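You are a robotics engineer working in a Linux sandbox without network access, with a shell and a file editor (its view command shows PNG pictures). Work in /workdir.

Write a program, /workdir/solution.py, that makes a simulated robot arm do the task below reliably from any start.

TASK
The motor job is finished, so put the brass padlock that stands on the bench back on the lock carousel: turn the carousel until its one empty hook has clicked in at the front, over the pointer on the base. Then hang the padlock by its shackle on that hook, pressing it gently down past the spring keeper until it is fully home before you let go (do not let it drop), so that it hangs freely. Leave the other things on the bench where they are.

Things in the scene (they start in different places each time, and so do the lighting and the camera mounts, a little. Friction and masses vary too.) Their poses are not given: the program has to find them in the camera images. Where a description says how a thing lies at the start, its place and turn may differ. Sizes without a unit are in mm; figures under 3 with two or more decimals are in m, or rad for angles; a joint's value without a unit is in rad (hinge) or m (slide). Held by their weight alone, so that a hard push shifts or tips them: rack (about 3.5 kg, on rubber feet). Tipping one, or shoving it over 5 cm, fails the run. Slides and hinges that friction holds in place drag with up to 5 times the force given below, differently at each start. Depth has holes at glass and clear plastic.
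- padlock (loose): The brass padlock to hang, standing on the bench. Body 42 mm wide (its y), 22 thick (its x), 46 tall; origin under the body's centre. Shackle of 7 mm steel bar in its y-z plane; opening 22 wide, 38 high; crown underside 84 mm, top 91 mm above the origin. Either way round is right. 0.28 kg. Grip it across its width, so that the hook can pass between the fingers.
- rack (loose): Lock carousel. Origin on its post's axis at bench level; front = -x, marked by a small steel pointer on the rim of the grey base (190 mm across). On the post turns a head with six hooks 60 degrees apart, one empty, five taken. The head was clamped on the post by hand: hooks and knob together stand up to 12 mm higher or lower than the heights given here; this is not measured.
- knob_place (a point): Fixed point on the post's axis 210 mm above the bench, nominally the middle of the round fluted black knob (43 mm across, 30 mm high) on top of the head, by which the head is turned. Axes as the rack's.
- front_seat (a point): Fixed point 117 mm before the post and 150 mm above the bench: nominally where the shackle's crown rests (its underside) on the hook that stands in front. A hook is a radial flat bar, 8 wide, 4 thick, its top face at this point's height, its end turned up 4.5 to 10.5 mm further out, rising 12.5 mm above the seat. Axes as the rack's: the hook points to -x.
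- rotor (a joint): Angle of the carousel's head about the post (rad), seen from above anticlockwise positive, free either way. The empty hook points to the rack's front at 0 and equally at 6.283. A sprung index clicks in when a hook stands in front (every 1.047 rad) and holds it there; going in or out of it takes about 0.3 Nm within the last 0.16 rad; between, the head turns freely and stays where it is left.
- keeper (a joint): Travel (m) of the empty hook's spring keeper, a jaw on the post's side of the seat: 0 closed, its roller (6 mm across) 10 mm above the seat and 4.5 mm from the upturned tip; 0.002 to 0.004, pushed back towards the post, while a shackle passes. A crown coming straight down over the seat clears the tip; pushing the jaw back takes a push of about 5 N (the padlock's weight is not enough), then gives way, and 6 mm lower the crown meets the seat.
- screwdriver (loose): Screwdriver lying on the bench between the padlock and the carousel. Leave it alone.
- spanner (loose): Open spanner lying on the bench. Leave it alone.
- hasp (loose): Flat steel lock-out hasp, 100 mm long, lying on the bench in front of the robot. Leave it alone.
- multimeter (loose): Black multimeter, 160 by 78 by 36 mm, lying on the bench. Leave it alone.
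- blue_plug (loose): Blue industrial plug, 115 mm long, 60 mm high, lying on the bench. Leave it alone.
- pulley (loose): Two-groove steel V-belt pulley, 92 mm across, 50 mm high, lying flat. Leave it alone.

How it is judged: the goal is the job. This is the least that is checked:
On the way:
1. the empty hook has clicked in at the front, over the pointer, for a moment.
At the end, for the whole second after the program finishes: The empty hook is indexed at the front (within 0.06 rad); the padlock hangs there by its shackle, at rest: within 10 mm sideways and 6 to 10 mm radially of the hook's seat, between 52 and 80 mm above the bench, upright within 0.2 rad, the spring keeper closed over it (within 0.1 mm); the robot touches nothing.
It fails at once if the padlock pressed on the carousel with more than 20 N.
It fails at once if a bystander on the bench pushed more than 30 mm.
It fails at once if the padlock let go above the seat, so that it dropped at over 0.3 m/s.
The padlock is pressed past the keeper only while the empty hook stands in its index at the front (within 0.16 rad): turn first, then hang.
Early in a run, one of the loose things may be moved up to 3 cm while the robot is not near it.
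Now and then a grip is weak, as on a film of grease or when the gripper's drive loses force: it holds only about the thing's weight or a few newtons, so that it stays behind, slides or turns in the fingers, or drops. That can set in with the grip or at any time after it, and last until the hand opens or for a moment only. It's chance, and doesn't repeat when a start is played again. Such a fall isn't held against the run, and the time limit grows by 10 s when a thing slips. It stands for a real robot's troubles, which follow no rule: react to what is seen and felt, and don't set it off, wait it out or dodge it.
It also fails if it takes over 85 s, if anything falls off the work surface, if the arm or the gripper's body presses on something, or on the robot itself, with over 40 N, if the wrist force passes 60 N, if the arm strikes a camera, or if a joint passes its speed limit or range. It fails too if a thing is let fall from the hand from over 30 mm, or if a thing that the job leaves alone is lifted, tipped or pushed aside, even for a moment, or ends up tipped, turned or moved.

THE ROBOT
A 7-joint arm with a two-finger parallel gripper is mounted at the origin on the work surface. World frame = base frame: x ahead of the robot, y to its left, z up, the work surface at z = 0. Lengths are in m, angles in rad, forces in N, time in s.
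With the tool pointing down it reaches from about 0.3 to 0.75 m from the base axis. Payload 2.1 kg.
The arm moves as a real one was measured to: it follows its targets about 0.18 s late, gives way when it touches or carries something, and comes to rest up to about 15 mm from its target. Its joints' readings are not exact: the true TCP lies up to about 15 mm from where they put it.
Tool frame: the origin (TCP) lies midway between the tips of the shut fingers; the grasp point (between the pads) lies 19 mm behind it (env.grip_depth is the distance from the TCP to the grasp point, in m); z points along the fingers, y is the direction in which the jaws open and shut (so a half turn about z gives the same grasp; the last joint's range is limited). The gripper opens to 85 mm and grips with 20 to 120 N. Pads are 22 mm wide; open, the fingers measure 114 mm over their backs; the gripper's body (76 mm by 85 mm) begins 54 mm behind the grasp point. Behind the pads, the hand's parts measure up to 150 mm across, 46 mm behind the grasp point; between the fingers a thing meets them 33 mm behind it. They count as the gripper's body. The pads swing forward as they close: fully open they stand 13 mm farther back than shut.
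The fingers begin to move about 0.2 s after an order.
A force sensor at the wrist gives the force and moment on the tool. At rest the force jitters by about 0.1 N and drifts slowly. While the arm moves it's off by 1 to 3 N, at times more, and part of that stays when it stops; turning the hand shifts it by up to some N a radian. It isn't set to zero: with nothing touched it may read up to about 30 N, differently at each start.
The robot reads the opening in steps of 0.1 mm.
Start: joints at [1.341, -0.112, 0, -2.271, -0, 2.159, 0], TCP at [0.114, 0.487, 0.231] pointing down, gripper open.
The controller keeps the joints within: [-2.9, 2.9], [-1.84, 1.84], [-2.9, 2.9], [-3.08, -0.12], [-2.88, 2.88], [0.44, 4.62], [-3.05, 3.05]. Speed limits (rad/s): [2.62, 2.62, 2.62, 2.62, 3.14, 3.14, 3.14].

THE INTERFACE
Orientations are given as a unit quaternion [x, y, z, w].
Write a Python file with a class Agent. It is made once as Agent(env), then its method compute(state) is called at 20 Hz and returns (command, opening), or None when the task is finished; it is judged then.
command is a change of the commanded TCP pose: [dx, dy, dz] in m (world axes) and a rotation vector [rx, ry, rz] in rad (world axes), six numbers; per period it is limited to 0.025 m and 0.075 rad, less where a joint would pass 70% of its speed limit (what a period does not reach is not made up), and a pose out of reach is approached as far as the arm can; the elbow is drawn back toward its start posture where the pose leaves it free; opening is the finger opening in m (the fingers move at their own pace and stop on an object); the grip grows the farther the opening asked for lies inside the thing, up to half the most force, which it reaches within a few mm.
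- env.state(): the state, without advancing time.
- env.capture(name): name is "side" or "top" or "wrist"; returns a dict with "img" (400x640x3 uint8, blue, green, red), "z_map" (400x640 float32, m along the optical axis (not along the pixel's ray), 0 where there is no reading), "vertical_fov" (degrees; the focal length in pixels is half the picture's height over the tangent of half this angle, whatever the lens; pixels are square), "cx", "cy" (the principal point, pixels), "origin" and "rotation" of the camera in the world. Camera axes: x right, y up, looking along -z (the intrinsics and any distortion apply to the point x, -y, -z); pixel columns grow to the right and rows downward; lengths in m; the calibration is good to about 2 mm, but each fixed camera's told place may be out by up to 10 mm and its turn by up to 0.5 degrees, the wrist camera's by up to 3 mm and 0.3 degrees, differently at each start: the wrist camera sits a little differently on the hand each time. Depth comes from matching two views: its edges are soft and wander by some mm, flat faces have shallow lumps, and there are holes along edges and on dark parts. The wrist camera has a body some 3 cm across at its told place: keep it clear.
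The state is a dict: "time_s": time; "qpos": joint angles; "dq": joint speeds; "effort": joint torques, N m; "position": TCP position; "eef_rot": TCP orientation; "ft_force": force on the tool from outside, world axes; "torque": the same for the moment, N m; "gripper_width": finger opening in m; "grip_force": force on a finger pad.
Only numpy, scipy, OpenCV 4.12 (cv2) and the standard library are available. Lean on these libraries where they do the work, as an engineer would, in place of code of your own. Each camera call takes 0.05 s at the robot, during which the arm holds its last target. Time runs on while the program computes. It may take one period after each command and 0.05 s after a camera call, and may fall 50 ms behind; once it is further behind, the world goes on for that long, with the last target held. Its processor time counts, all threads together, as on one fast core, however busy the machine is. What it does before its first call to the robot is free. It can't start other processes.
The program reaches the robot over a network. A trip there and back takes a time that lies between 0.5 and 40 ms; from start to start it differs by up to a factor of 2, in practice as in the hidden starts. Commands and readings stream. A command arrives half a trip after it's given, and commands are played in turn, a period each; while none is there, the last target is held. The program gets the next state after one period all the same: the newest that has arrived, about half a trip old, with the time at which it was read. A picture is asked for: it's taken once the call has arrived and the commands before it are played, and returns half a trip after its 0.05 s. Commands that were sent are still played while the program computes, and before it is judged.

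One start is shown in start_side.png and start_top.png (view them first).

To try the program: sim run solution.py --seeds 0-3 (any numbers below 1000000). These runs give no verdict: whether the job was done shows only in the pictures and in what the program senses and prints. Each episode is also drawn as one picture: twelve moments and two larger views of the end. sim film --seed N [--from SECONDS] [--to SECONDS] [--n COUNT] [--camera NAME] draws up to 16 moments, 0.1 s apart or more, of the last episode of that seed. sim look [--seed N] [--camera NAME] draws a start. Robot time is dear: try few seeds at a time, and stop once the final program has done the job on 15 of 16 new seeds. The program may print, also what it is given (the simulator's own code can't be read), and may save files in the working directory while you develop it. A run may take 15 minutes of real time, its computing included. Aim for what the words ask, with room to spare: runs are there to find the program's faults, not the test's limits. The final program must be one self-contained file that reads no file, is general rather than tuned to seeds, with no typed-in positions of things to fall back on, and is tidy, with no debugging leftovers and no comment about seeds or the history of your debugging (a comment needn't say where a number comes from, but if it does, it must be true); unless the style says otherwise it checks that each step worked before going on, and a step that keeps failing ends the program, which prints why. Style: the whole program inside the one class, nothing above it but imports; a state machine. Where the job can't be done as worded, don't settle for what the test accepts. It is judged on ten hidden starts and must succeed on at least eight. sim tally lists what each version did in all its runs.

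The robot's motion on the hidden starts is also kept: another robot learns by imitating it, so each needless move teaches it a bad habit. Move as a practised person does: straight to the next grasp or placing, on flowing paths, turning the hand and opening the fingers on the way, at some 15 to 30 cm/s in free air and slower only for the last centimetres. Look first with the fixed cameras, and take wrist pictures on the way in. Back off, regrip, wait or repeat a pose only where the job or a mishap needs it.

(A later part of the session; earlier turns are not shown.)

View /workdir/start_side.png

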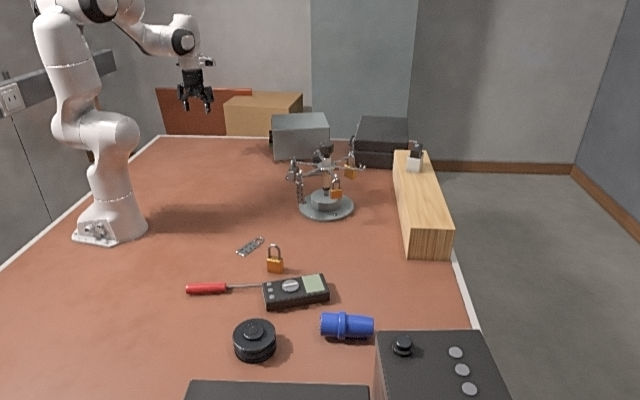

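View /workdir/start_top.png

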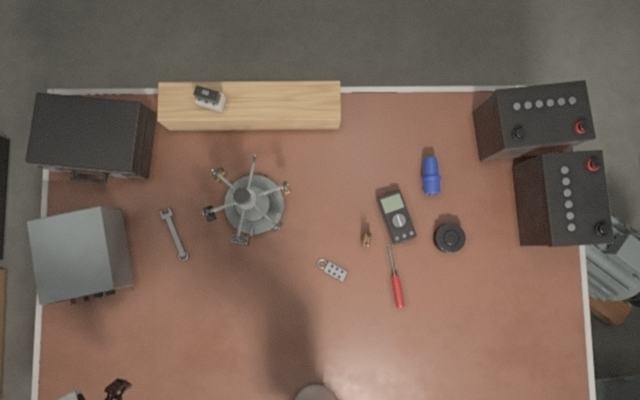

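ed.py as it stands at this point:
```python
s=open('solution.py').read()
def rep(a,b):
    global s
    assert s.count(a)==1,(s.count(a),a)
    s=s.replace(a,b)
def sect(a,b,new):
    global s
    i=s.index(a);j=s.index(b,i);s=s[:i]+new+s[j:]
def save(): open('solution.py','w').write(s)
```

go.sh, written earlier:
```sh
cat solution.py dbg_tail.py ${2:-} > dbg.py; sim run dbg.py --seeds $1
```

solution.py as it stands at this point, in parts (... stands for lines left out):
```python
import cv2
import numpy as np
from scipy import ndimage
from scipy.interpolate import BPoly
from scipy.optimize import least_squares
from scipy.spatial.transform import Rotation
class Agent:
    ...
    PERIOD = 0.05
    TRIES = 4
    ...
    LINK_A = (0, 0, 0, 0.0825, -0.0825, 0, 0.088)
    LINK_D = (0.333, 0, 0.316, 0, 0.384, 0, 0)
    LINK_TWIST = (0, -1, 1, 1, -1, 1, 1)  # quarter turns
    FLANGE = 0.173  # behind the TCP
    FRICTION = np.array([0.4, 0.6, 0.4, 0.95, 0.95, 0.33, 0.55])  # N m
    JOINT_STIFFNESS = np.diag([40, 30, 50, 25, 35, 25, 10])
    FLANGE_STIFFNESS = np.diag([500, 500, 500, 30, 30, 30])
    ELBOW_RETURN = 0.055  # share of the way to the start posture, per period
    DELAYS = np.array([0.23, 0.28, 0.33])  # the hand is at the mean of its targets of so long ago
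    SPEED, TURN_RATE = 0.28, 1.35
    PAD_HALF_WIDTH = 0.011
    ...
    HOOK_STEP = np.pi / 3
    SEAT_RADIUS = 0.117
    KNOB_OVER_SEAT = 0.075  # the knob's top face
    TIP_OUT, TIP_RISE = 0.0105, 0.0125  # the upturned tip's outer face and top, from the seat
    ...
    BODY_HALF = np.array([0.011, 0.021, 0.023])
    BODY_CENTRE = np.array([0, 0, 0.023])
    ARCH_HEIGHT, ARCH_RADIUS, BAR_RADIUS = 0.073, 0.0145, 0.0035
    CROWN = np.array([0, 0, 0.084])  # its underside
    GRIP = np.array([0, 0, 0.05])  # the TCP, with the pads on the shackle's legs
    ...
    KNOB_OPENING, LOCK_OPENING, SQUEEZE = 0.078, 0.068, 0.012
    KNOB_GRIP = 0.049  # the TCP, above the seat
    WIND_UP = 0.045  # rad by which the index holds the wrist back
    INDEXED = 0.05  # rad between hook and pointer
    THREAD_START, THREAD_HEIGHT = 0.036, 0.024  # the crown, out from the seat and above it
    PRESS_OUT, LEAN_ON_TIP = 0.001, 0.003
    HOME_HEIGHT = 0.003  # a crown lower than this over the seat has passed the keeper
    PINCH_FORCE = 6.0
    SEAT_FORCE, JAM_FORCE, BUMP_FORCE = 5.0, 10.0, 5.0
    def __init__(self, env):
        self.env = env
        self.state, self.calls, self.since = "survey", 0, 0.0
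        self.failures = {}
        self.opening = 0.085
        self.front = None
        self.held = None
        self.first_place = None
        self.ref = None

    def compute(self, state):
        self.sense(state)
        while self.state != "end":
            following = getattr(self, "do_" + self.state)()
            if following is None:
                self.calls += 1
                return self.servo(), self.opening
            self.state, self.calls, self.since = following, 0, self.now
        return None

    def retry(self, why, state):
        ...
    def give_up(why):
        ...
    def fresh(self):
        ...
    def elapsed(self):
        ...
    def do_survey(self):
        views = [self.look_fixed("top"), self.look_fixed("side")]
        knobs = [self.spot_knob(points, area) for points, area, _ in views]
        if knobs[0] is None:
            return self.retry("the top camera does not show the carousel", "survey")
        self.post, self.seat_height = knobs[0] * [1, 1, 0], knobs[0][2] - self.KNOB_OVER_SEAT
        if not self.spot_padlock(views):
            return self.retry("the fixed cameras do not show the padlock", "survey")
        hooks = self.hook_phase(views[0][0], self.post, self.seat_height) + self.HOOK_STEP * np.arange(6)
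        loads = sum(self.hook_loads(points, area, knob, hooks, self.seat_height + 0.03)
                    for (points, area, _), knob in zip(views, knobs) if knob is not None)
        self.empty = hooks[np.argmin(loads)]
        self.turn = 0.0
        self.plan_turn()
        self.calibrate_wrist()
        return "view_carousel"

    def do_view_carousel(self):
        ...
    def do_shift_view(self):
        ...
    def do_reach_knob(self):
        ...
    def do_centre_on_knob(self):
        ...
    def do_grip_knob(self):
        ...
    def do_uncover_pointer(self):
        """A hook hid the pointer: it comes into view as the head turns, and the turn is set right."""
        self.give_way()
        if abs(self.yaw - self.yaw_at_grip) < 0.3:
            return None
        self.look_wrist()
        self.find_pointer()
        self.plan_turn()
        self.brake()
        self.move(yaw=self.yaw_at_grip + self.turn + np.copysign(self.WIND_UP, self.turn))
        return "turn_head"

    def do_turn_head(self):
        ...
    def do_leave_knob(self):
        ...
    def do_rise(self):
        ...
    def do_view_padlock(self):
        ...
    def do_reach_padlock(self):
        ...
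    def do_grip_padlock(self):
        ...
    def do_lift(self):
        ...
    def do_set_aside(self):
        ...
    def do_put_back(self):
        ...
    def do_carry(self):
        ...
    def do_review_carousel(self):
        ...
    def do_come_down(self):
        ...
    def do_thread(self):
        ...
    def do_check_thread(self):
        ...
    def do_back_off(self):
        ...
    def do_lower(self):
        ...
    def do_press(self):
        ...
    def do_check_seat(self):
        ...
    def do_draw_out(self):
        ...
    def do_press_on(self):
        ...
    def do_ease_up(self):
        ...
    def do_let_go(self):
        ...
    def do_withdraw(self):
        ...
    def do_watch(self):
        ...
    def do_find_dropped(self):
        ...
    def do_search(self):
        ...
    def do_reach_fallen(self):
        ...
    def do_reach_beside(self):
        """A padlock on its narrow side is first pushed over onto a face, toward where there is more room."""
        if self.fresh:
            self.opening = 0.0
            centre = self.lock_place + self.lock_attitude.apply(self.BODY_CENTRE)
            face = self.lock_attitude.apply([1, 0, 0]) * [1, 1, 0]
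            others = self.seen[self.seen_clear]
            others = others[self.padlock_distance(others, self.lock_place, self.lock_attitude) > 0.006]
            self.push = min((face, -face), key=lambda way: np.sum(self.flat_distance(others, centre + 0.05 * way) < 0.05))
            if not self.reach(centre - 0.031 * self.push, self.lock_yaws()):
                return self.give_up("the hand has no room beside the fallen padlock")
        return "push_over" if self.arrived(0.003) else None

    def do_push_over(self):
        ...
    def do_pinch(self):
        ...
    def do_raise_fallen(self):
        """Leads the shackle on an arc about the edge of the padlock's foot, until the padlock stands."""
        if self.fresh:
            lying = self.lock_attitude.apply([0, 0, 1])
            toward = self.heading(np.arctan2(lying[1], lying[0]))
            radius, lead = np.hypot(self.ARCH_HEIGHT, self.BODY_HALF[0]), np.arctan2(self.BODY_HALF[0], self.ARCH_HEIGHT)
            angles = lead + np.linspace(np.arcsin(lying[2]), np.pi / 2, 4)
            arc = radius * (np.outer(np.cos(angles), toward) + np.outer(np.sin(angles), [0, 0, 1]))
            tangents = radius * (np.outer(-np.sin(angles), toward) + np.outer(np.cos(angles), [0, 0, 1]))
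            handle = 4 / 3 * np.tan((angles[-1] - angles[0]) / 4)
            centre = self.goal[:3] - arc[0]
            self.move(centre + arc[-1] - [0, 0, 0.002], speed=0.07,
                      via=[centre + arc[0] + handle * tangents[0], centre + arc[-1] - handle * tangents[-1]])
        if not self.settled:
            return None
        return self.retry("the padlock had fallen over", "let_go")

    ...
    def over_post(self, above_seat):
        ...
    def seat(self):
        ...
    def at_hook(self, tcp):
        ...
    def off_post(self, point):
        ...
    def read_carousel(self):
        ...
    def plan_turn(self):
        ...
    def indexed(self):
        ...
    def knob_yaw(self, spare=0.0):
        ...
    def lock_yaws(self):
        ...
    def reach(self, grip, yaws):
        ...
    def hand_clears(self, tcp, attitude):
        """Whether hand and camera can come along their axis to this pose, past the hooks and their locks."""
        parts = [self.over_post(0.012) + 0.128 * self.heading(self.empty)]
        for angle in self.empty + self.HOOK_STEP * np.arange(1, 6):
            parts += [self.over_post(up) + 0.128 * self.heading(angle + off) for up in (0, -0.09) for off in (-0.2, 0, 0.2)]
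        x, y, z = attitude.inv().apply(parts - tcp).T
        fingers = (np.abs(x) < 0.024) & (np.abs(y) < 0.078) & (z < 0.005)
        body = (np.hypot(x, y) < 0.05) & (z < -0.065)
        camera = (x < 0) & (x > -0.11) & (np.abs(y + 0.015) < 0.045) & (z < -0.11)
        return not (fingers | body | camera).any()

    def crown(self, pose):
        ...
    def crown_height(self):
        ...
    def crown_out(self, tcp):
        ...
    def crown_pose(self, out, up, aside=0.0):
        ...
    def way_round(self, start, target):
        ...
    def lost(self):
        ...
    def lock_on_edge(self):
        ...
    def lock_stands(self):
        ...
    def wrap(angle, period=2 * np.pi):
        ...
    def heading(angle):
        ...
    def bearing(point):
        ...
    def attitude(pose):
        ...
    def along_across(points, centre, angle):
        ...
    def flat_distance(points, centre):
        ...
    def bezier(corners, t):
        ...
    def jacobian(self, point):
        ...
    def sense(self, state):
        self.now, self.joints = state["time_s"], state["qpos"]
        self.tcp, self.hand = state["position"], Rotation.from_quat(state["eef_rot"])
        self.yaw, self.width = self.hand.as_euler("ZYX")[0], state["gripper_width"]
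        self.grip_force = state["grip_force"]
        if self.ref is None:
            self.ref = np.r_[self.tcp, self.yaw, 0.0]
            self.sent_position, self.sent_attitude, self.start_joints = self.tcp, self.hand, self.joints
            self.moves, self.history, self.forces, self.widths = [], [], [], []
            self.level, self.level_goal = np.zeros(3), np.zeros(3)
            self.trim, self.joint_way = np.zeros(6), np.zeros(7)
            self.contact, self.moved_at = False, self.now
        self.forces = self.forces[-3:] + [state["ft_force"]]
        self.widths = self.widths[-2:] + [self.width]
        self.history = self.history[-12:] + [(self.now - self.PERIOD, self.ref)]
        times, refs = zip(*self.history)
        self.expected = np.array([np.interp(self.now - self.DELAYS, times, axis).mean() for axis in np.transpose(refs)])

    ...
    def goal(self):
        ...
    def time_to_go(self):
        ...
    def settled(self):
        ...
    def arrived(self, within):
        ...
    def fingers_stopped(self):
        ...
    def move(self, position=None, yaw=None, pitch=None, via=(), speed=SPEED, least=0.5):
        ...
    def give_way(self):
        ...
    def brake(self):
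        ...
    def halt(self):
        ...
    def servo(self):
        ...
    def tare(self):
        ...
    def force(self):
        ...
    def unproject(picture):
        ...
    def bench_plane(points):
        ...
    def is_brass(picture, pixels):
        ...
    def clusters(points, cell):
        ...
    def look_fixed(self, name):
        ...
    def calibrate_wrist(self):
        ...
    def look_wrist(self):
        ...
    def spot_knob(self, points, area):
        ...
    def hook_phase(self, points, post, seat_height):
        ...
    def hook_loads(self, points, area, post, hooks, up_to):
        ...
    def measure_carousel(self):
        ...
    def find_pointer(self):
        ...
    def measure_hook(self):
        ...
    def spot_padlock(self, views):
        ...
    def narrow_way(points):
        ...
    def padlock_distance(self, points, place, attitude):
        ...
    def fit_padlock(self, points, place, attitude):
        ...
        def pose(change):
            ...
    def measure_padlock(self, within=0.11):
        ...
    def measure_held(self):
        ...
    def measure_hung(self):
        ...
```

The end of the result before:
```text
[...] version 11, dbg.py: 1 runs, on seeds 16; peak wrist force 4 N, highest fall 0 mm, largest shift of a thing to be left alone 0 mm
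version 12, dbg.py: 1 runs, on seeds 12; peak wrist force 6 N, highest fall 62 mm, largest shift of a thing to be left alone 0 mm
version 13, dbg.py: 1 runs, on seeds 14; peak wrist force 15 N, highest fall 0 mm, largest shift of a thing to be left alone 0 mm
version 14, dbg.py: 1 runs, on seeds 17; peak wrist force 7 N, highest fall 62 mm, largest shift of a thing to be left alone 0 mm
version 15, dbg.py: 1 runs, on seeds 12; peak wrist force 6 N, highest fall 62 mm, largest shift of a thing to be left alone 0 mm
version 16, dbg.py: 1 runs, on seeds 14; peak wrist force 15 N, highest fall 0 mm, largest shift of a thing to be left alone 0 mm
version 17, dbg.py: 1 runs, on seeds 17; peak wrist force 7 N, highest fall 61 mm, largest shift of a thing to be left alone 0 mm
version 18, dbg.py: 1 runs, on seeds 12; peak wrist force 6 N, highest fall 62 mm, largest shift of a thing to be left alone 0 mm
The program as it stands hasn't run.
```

```bash
cd /workdir && sed -n 818,836p solution.py; echo ...; sed -n 1095,1110p solution.py; awk 'length>120{print FILENAME": "FNR": "length}' solution.py; python3 - <<'E'
import re
s=open('solution.py').read()
for c in set(re.findall(r'\b[A-Z][A-Z_]{2,}\b',s)):
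    if len(re.findall(r'\b'+c+r'\b',s))<2: print('once',c)
for d in re.findall(r'def (\w+)',s):
    n=d[3:] if d.startswith('do_') else d
    if len(re.findall(r'\b'+n+r'\b',s))<(1 if d.startswith('do_') else 2): print('unused',d)
print(sorted(set(re.findall(r'self\.([a-z_]+)',s))-set(re.findall(r'def (\w+)',s))))
E
```

```text
        return cv2.inRange(hsv, (13, 105, 40), (30, 255, 255))[pixels] > 0

    @staticmethod
    def clusters(points, cell):
        """Index arrays of the groups of points that hang together, seen from above."""
        if not len(points):
            return []
        cells = tuple(((points[:, :2] - points[:, :2].min(axis=0)) / cell).astype(int).T)
        grid = np.zeros(np.max(cells, axis=1) + 1, bool)
        grid[cells] = True
        labels, count = ndimage.label(grid, np.ones((3, 3)))
        return [np.nonzero(labels[cells] == label)[0] for label in range(1, count + 1)]

    def look_fixed(self, name):
        """What a fixed camera sees over the bench within reach; z is the height above the bench."""
        picture = self.env.capture(name)
        points, pixels, area = self.unproject(picture)
        reach = (points[:, 0] > 0.15) & (points[:, 0] < 0.85) & (np.abs(points[:, 1]) < 0.55)
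        plane = self.bench_plane(points[reach])
...

    def measure_hung(self):
        """Updates the pose of the padlock on the front hook from the last wrist picture."""
        along, across = self.along_across(self.seen, self.seat, self.empty)
        up = self.seen[:, 2] - self.seat_height
        hook = (np.abs(across) < 0.007) & (up > -0.008)
        points = self.seen[self.seen_clear & ~hook & (np.abs(along) < 0.028) & (np.abs(across) < 0.035) & (up > -0.085)]
        if len(points) < 200:
            return False
        place, attitude, share = self.fit_padlock(
            points, self.seat - self.CROWN + [0, 0, 0.003], Rotation.from_euler("z", self.empty))
        if share < 0.6:
            return False
        self.lock_place, self.lock_attitude = place, attitude
        return True
solution.py: 487: 122
solution.py: 515: 121
solution.py: 590: 124
once ZYZ
unused __init__
unused compute
['bench', 'calls', 'contact', 'depth_at_grip', 'empty', 'env', 'expected', 'extra', 'failures', 'first_place', 'force_zero', 'forces', 'front', 'grip_force', 'hand', 'held', 'history', 'joint_way', 'joints', 'lens_attitude', 'lens_offset', 'lens_position', 'level', 'level_goal', 'lock_attitude', 'lock_place', 'moved_at', 'moves', 'now', 'opening', 'picked_at', 'post', 'push', 'ref', 'seat_height', 'seen', 'seen_area', 'seen_brass', 'seen_clear', 'seen_local', 'sent_attitude', 'sent_position', 'since', 'start_joints', 'state', 'tcp', 'trim', 'turn', 'width', 'widths', 'yaw', 'yaw_at_grip']
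```

```bash
cd /workdir && python3 - <<'E'
from ed import *
import ed
rep('''        self.failures = {}
        self.opening = 0.085
        self.front = None
        self.held = None
        self.first_place = None
        self.ref = None
''','''        self.failures = {}

        # The scene, as last measured.
        self.post = self.seat_height = None
        self.front = self.empty = None  # bearings of the pointer and the empty hook from the post
        self.turn = 0.0  # what the head has yet to be turned by
        self.lock_place = self.lock_attitude = self.first_place = None
        self.held = None  # the padlock's place and attitude in the hand's frame

        # The motion.
        self.ref = None  # the hand's planned pose
        self.moves, self.history, self.forces, self.widths = [], [], [], []
        self.level, self.level_goal = np.zeros(3), np.zeros(3)
        self.trim, self.joint_way, self.force_zero = np.zeros(6), np.zeros(7), np.zeros(3)
        self.contact, self.moved_at = False, 0.0
        self.opening = 0.085
''')
rep('''            self.moves, self.history, self.forces, self.widths = [], [], [], []
            self.level, self.level_goal = np.zeros(3), np.zeros(3)
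            self.trim, self.joint_way = np.zeros(6), np.zeros(7)
            self.contact, self.moved_at = False, self.now
''','')
rep('''        self.turn = 0.0
        self.plan_turn()
''','''        self.plan_turn()
''')
rep('''            self.push = min((face, -face), key=lambda way: np.sum(self.flat_distance(others, centre + 0.05 * way) < 0.05))
''','''            self.push = min((face, -face),
                            key=lambda way: np.sum(self.flat_distance(others, centre + 0.05 * way) < 0.05))
''')
rep('''            radius, lead = np.hypot(self.ARCH_HEIGHT, self.BODY_HALF[0]), np.arctan2(self.BODY_HALF[0], self.ARCH_HEIGHT)
            angles = lead + np.linspace(np.arcsin(lying[2]), np.pi / 2, 4)
''','''            radius = np.hypot(self.ARCH_HEIGHT, self.BODY_HALF[0])
            angles = np.arcsin(self.BODY_HALF[0] / radius) + np.array([np.arcsin(lying[2]), np.pi / 2])
''')
rep('''            parts += [self.over_post(up) + 0.128 * self.heading(angle + off) for up in (0, -0.09) for off in (-0.2, 0, 0.2)]
''','''            parts += [self.over_post(up) + 0.128 * self.heading(angle + off)
                      for up in (0, -0.09) for off in (-0.2, 0, 0.2)]
''')
save()
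E
awk 'length>120{print FILENAME": "FNR": "length}' solution.py; bash go.sh 100-103 | grep -v -e measure_held -e spot_pad
```

```text
seed 100: ran (20.74 s)
  peaks (forces smoothed over 0.04 s; joint_speed as a share of its limit): {'wrist_N': 6.45, 'joint_speed': 0.54}
  printed:
     2.9 view_carousel measure_carousel True [0.6056 0.0805] 0.1618 2.879 0.1776
     3.7 reach_knob measure_carousel True [0.6064 0.0803] 0.162 2.894 0.1789
     4.1 centre_on_knob measure_carousel True [0.6067 0.081 ] 0.1619 2.894 0.1815
     4.8 grip_knob measure_carousel True [0.607 0.081] 0.1619 2.894 0.1814
     8.3 leave_knob measure_carousel True [0.6066 0.0789] 0.162 2.874 2.9136
     10.0 view_padlock measure_padlock True [ 0.4959 -0.1159  0.0061] [-1.2844  0.0051 -0.0023]
     14.8 carry measure_hook True [494.4306 111.0905 167.7548] [40.6951  3.665  24.6265]
     16.0 check_thread measure_hook True [494.3871 110.1511 168.3819] [ 4.5167  0.4651 22.5577]
     19.2 withdraw measure_hung True [-0.9983  0.3275 -0.9487] [ 2.9095 -0.0003  0.0154]
     19.4 watch measure_hung True [-1.2353  0.0858 -0.8905] [2.9024 0.006  0.0054]
    The padlock hangs on the front hook.
    ID 14.364 view_carousel 0.0 | reach_knob 2.9 | centre_on_knob 3.7 | grip_knob 4.1 | turn_head 4.8 | leave_knob 7.9 | rise 8.3 | view_padlock 8.6 | reach_padlock 10.0 | grip_padlock 11.2 | lift 11.8 | carry 12.5 | thread 14.8 | lower 16.0 | press 16.9 | check_seat 17.6 | let_go 17.7 | withdraw 18.1 | watch 19.2 | end 19.4
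seed 101: ran (19.85 s)
  peaks (forces smoothed over 0.04 s; joint_speed as a share of its limit): {'wrist_N': 6.84, 'joint_speed': 0.41}
  printed:
     3.0 view_carousel measure_carousel True [0.6592 0.0754] 0.1455 -3.0591 2.009
     3.8 reach_knob measure_carousel True [0.6593 0.0747] 0.1456 -3.0591 2.0102
     4.1 centre_on_knob measure_carousel True [0.6594 0.0749] 0.1456 -3.0641 2.0101
     4.9 grip_knob measure_carousel True [0.6595 0.0749] 0.1456 -3.0591 2.0087
     7.2 leave_knob measure_carousel True [0.6601 0.0743] 0.1456 -3.0691 -3.0401
     9.5 view_padlock measure_padlock True [ 0.5225 -0.3247  0.0076] [-2.9664  0.0016  0.0048]
     13.9 carry measure_hook True [544.8361  68.6354 152.2579] [42.957   0.2818 26.1385]
     15.2 check_thread measure_hook True [544.9175  67.5012 152.8075] [ 5.9701 -1.822  22.7705]
     18.3 withdraw measure_hung True [-1.1808 -1.4431 -0.5428] [-3.0484 -0.0004  0.0022]
     18.5 watch measure_hung True [-1.0767 -1.887  -0.6901] [-3.0386 -0.001  -0.009 ]
    The padlock hangs on the front hook.
    ID 12.732 view_carousel 0.0 | reach_knob 3.0 | centre_on_knob 3.8 | grip_knob 4.1 | turn_head 4.9 | leave_knob 6.8 | rise 7.2 | view_padlock 7.6 | reach_padlock 9.5 | grip_padlock 10.6 | lift 11.2 | carry 11.8 | thread 13.9 | lower 15.2 | press 16.1 | check_seat 16.7 | let_go 16.8 | withdraw 17.2 | watch 18.3 | end 18.5
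seed 102: ran (22.42 s)
  peaks (forces smoothed over 0.04 s; joint_speed as a share of its limit): {'wrist_N': 6.41, 'joint_speed': 0.45}
  printed:
     2.5 view_carousel measure_carousel True [0.5815 0.2469] 0.155 3.029 -0.2719
     3.2 reach_knob measure_carousel True [0.5813 0.246 ] 0.155 3.034 -0.2699
     3.6 centre_on_knob measure_carousel True [0.5815 0.2462] 0.155 3.034 -0.2693
     4.4 grip_knob measure_carousel True [0.5815 0.2464] 0.1549 3.034 -0.2665
     8.0 leave_knob measure_carousel True [0.5821 0.2481] 0.155 3.044 3.0243
     10.9 view_padlock measure_padlock True [ 0.5975 -0.3565  0.0046] [3.0887 0.0084 0.0086]
     16.5 carry measure_hook True [466.6359 267.1827 157.9238] [40.1869  5.3589 23.2241]
     17.7 check_thread measure_hook True [466.4285 266.128  158.3321] [ 5.8867  2.1761 22.9874]
     20.9 withdraw measure_hung True [-1.0136 -1.3153 -0.5012] [3.0261 0.0028 0.0047]
     21.0 watch measure_hung True [-1.0494 -1.3802 -0.6822] [3.0078 0.004  0.0049]
    The padlock hangs on the front hook.
    ID 12.348 view_carousel 0.0 | reach_knob 2.5 | centre_on_knob 3.2 | grip_knob 3.6 | turn_head 4.4 | leave_knob 7.6 | rise 8.0 | view_padlock 8.4 | reach_padlock 10.9 | grip_padlock 12.2 | lift 12.8 | carry 13.4 | thread 16.5 | lower 17.7 | press 18.6 | check_seat 19.3 | let_go 19.4 | withdraw 19.8 | watch 20.9 | end 21.0
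seed 103: ran (19.02 s)
  peaks (forces smoothed over 0.04 s; joint_speed as a share of its limit): {'wrist_N': 6.68, 'joint_speed': 0.51}
  printed:
     2.8 view_carousel measure_carousel True [0.6704 0.169 ] 0.1588 -2.909 -1.5892
     3.6 reach_knob measure_carousel True [0.6707 0.1678] 0.1588 -2.909 -1.5854
     3.9 centre_on_knob measure_carousel True [0.6709 0.168 ] 0.1588 -2.909 -1.5845
     4.7 grip_knob measure_carousel True [0.6707 0.1682] 0.1588 -2.909 -1.5829
     6.8 leave_knob measure_carousel True [0.6704 0.1693] 0.1588 -2.909 -2.929
     8.9 view_padlock measure_padlock True [ 0.5052 -0.1411  0.0063] [-1.8628  0.0161  0.0057]
     13.1 carry measure_hook True [557.3919 148.7958 165.0021] [43.1066 -0.9716 26.0676]
     14.3 check_thread measure_hook True [557.518  148.1421 165.6044] [ 5.9254 -0.0856 23.0937]
     17.5 withdraw measure_hung True [-0.9107 -1.8111 -0.2021] [-2.9391 -0.0014 -0.0088]
     17.6 watch measure_hung True [-0.6425 -1.2962 -0.2025] [-2.9349 -0.0096 -0.0034]
    The padlock hangs on the front hook.
    ID 2.884 view_carousel 0.0 | reach_knob 2.8 | centre_on_knob 3.6 | grip_knob 3.9 | turn_head 4.7 | leave_knob 6.4 | rise 6.8 | view_padlock 7.2 | reach_padlock 8.9 | grip_padlock 10.1 | lift 10.7 | carry 11.3 | thread 13.1 | lower 14.3 | press 15.3 | check_seat 15.9 | let_go 16.0 | withdraw 16.4 | watch 17.5 | end 17.6
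seed 100 drawn, picture: /workdir/pics/film_40_100.png
seed 101 drawn, picture: /workdir/pics/film_40_101.png
seed 102 drawn, picture: /workdir/pics/film_40_102.png
seed 103 drawn, picture: /workdir/pics/film_40_103.png
4 run
```

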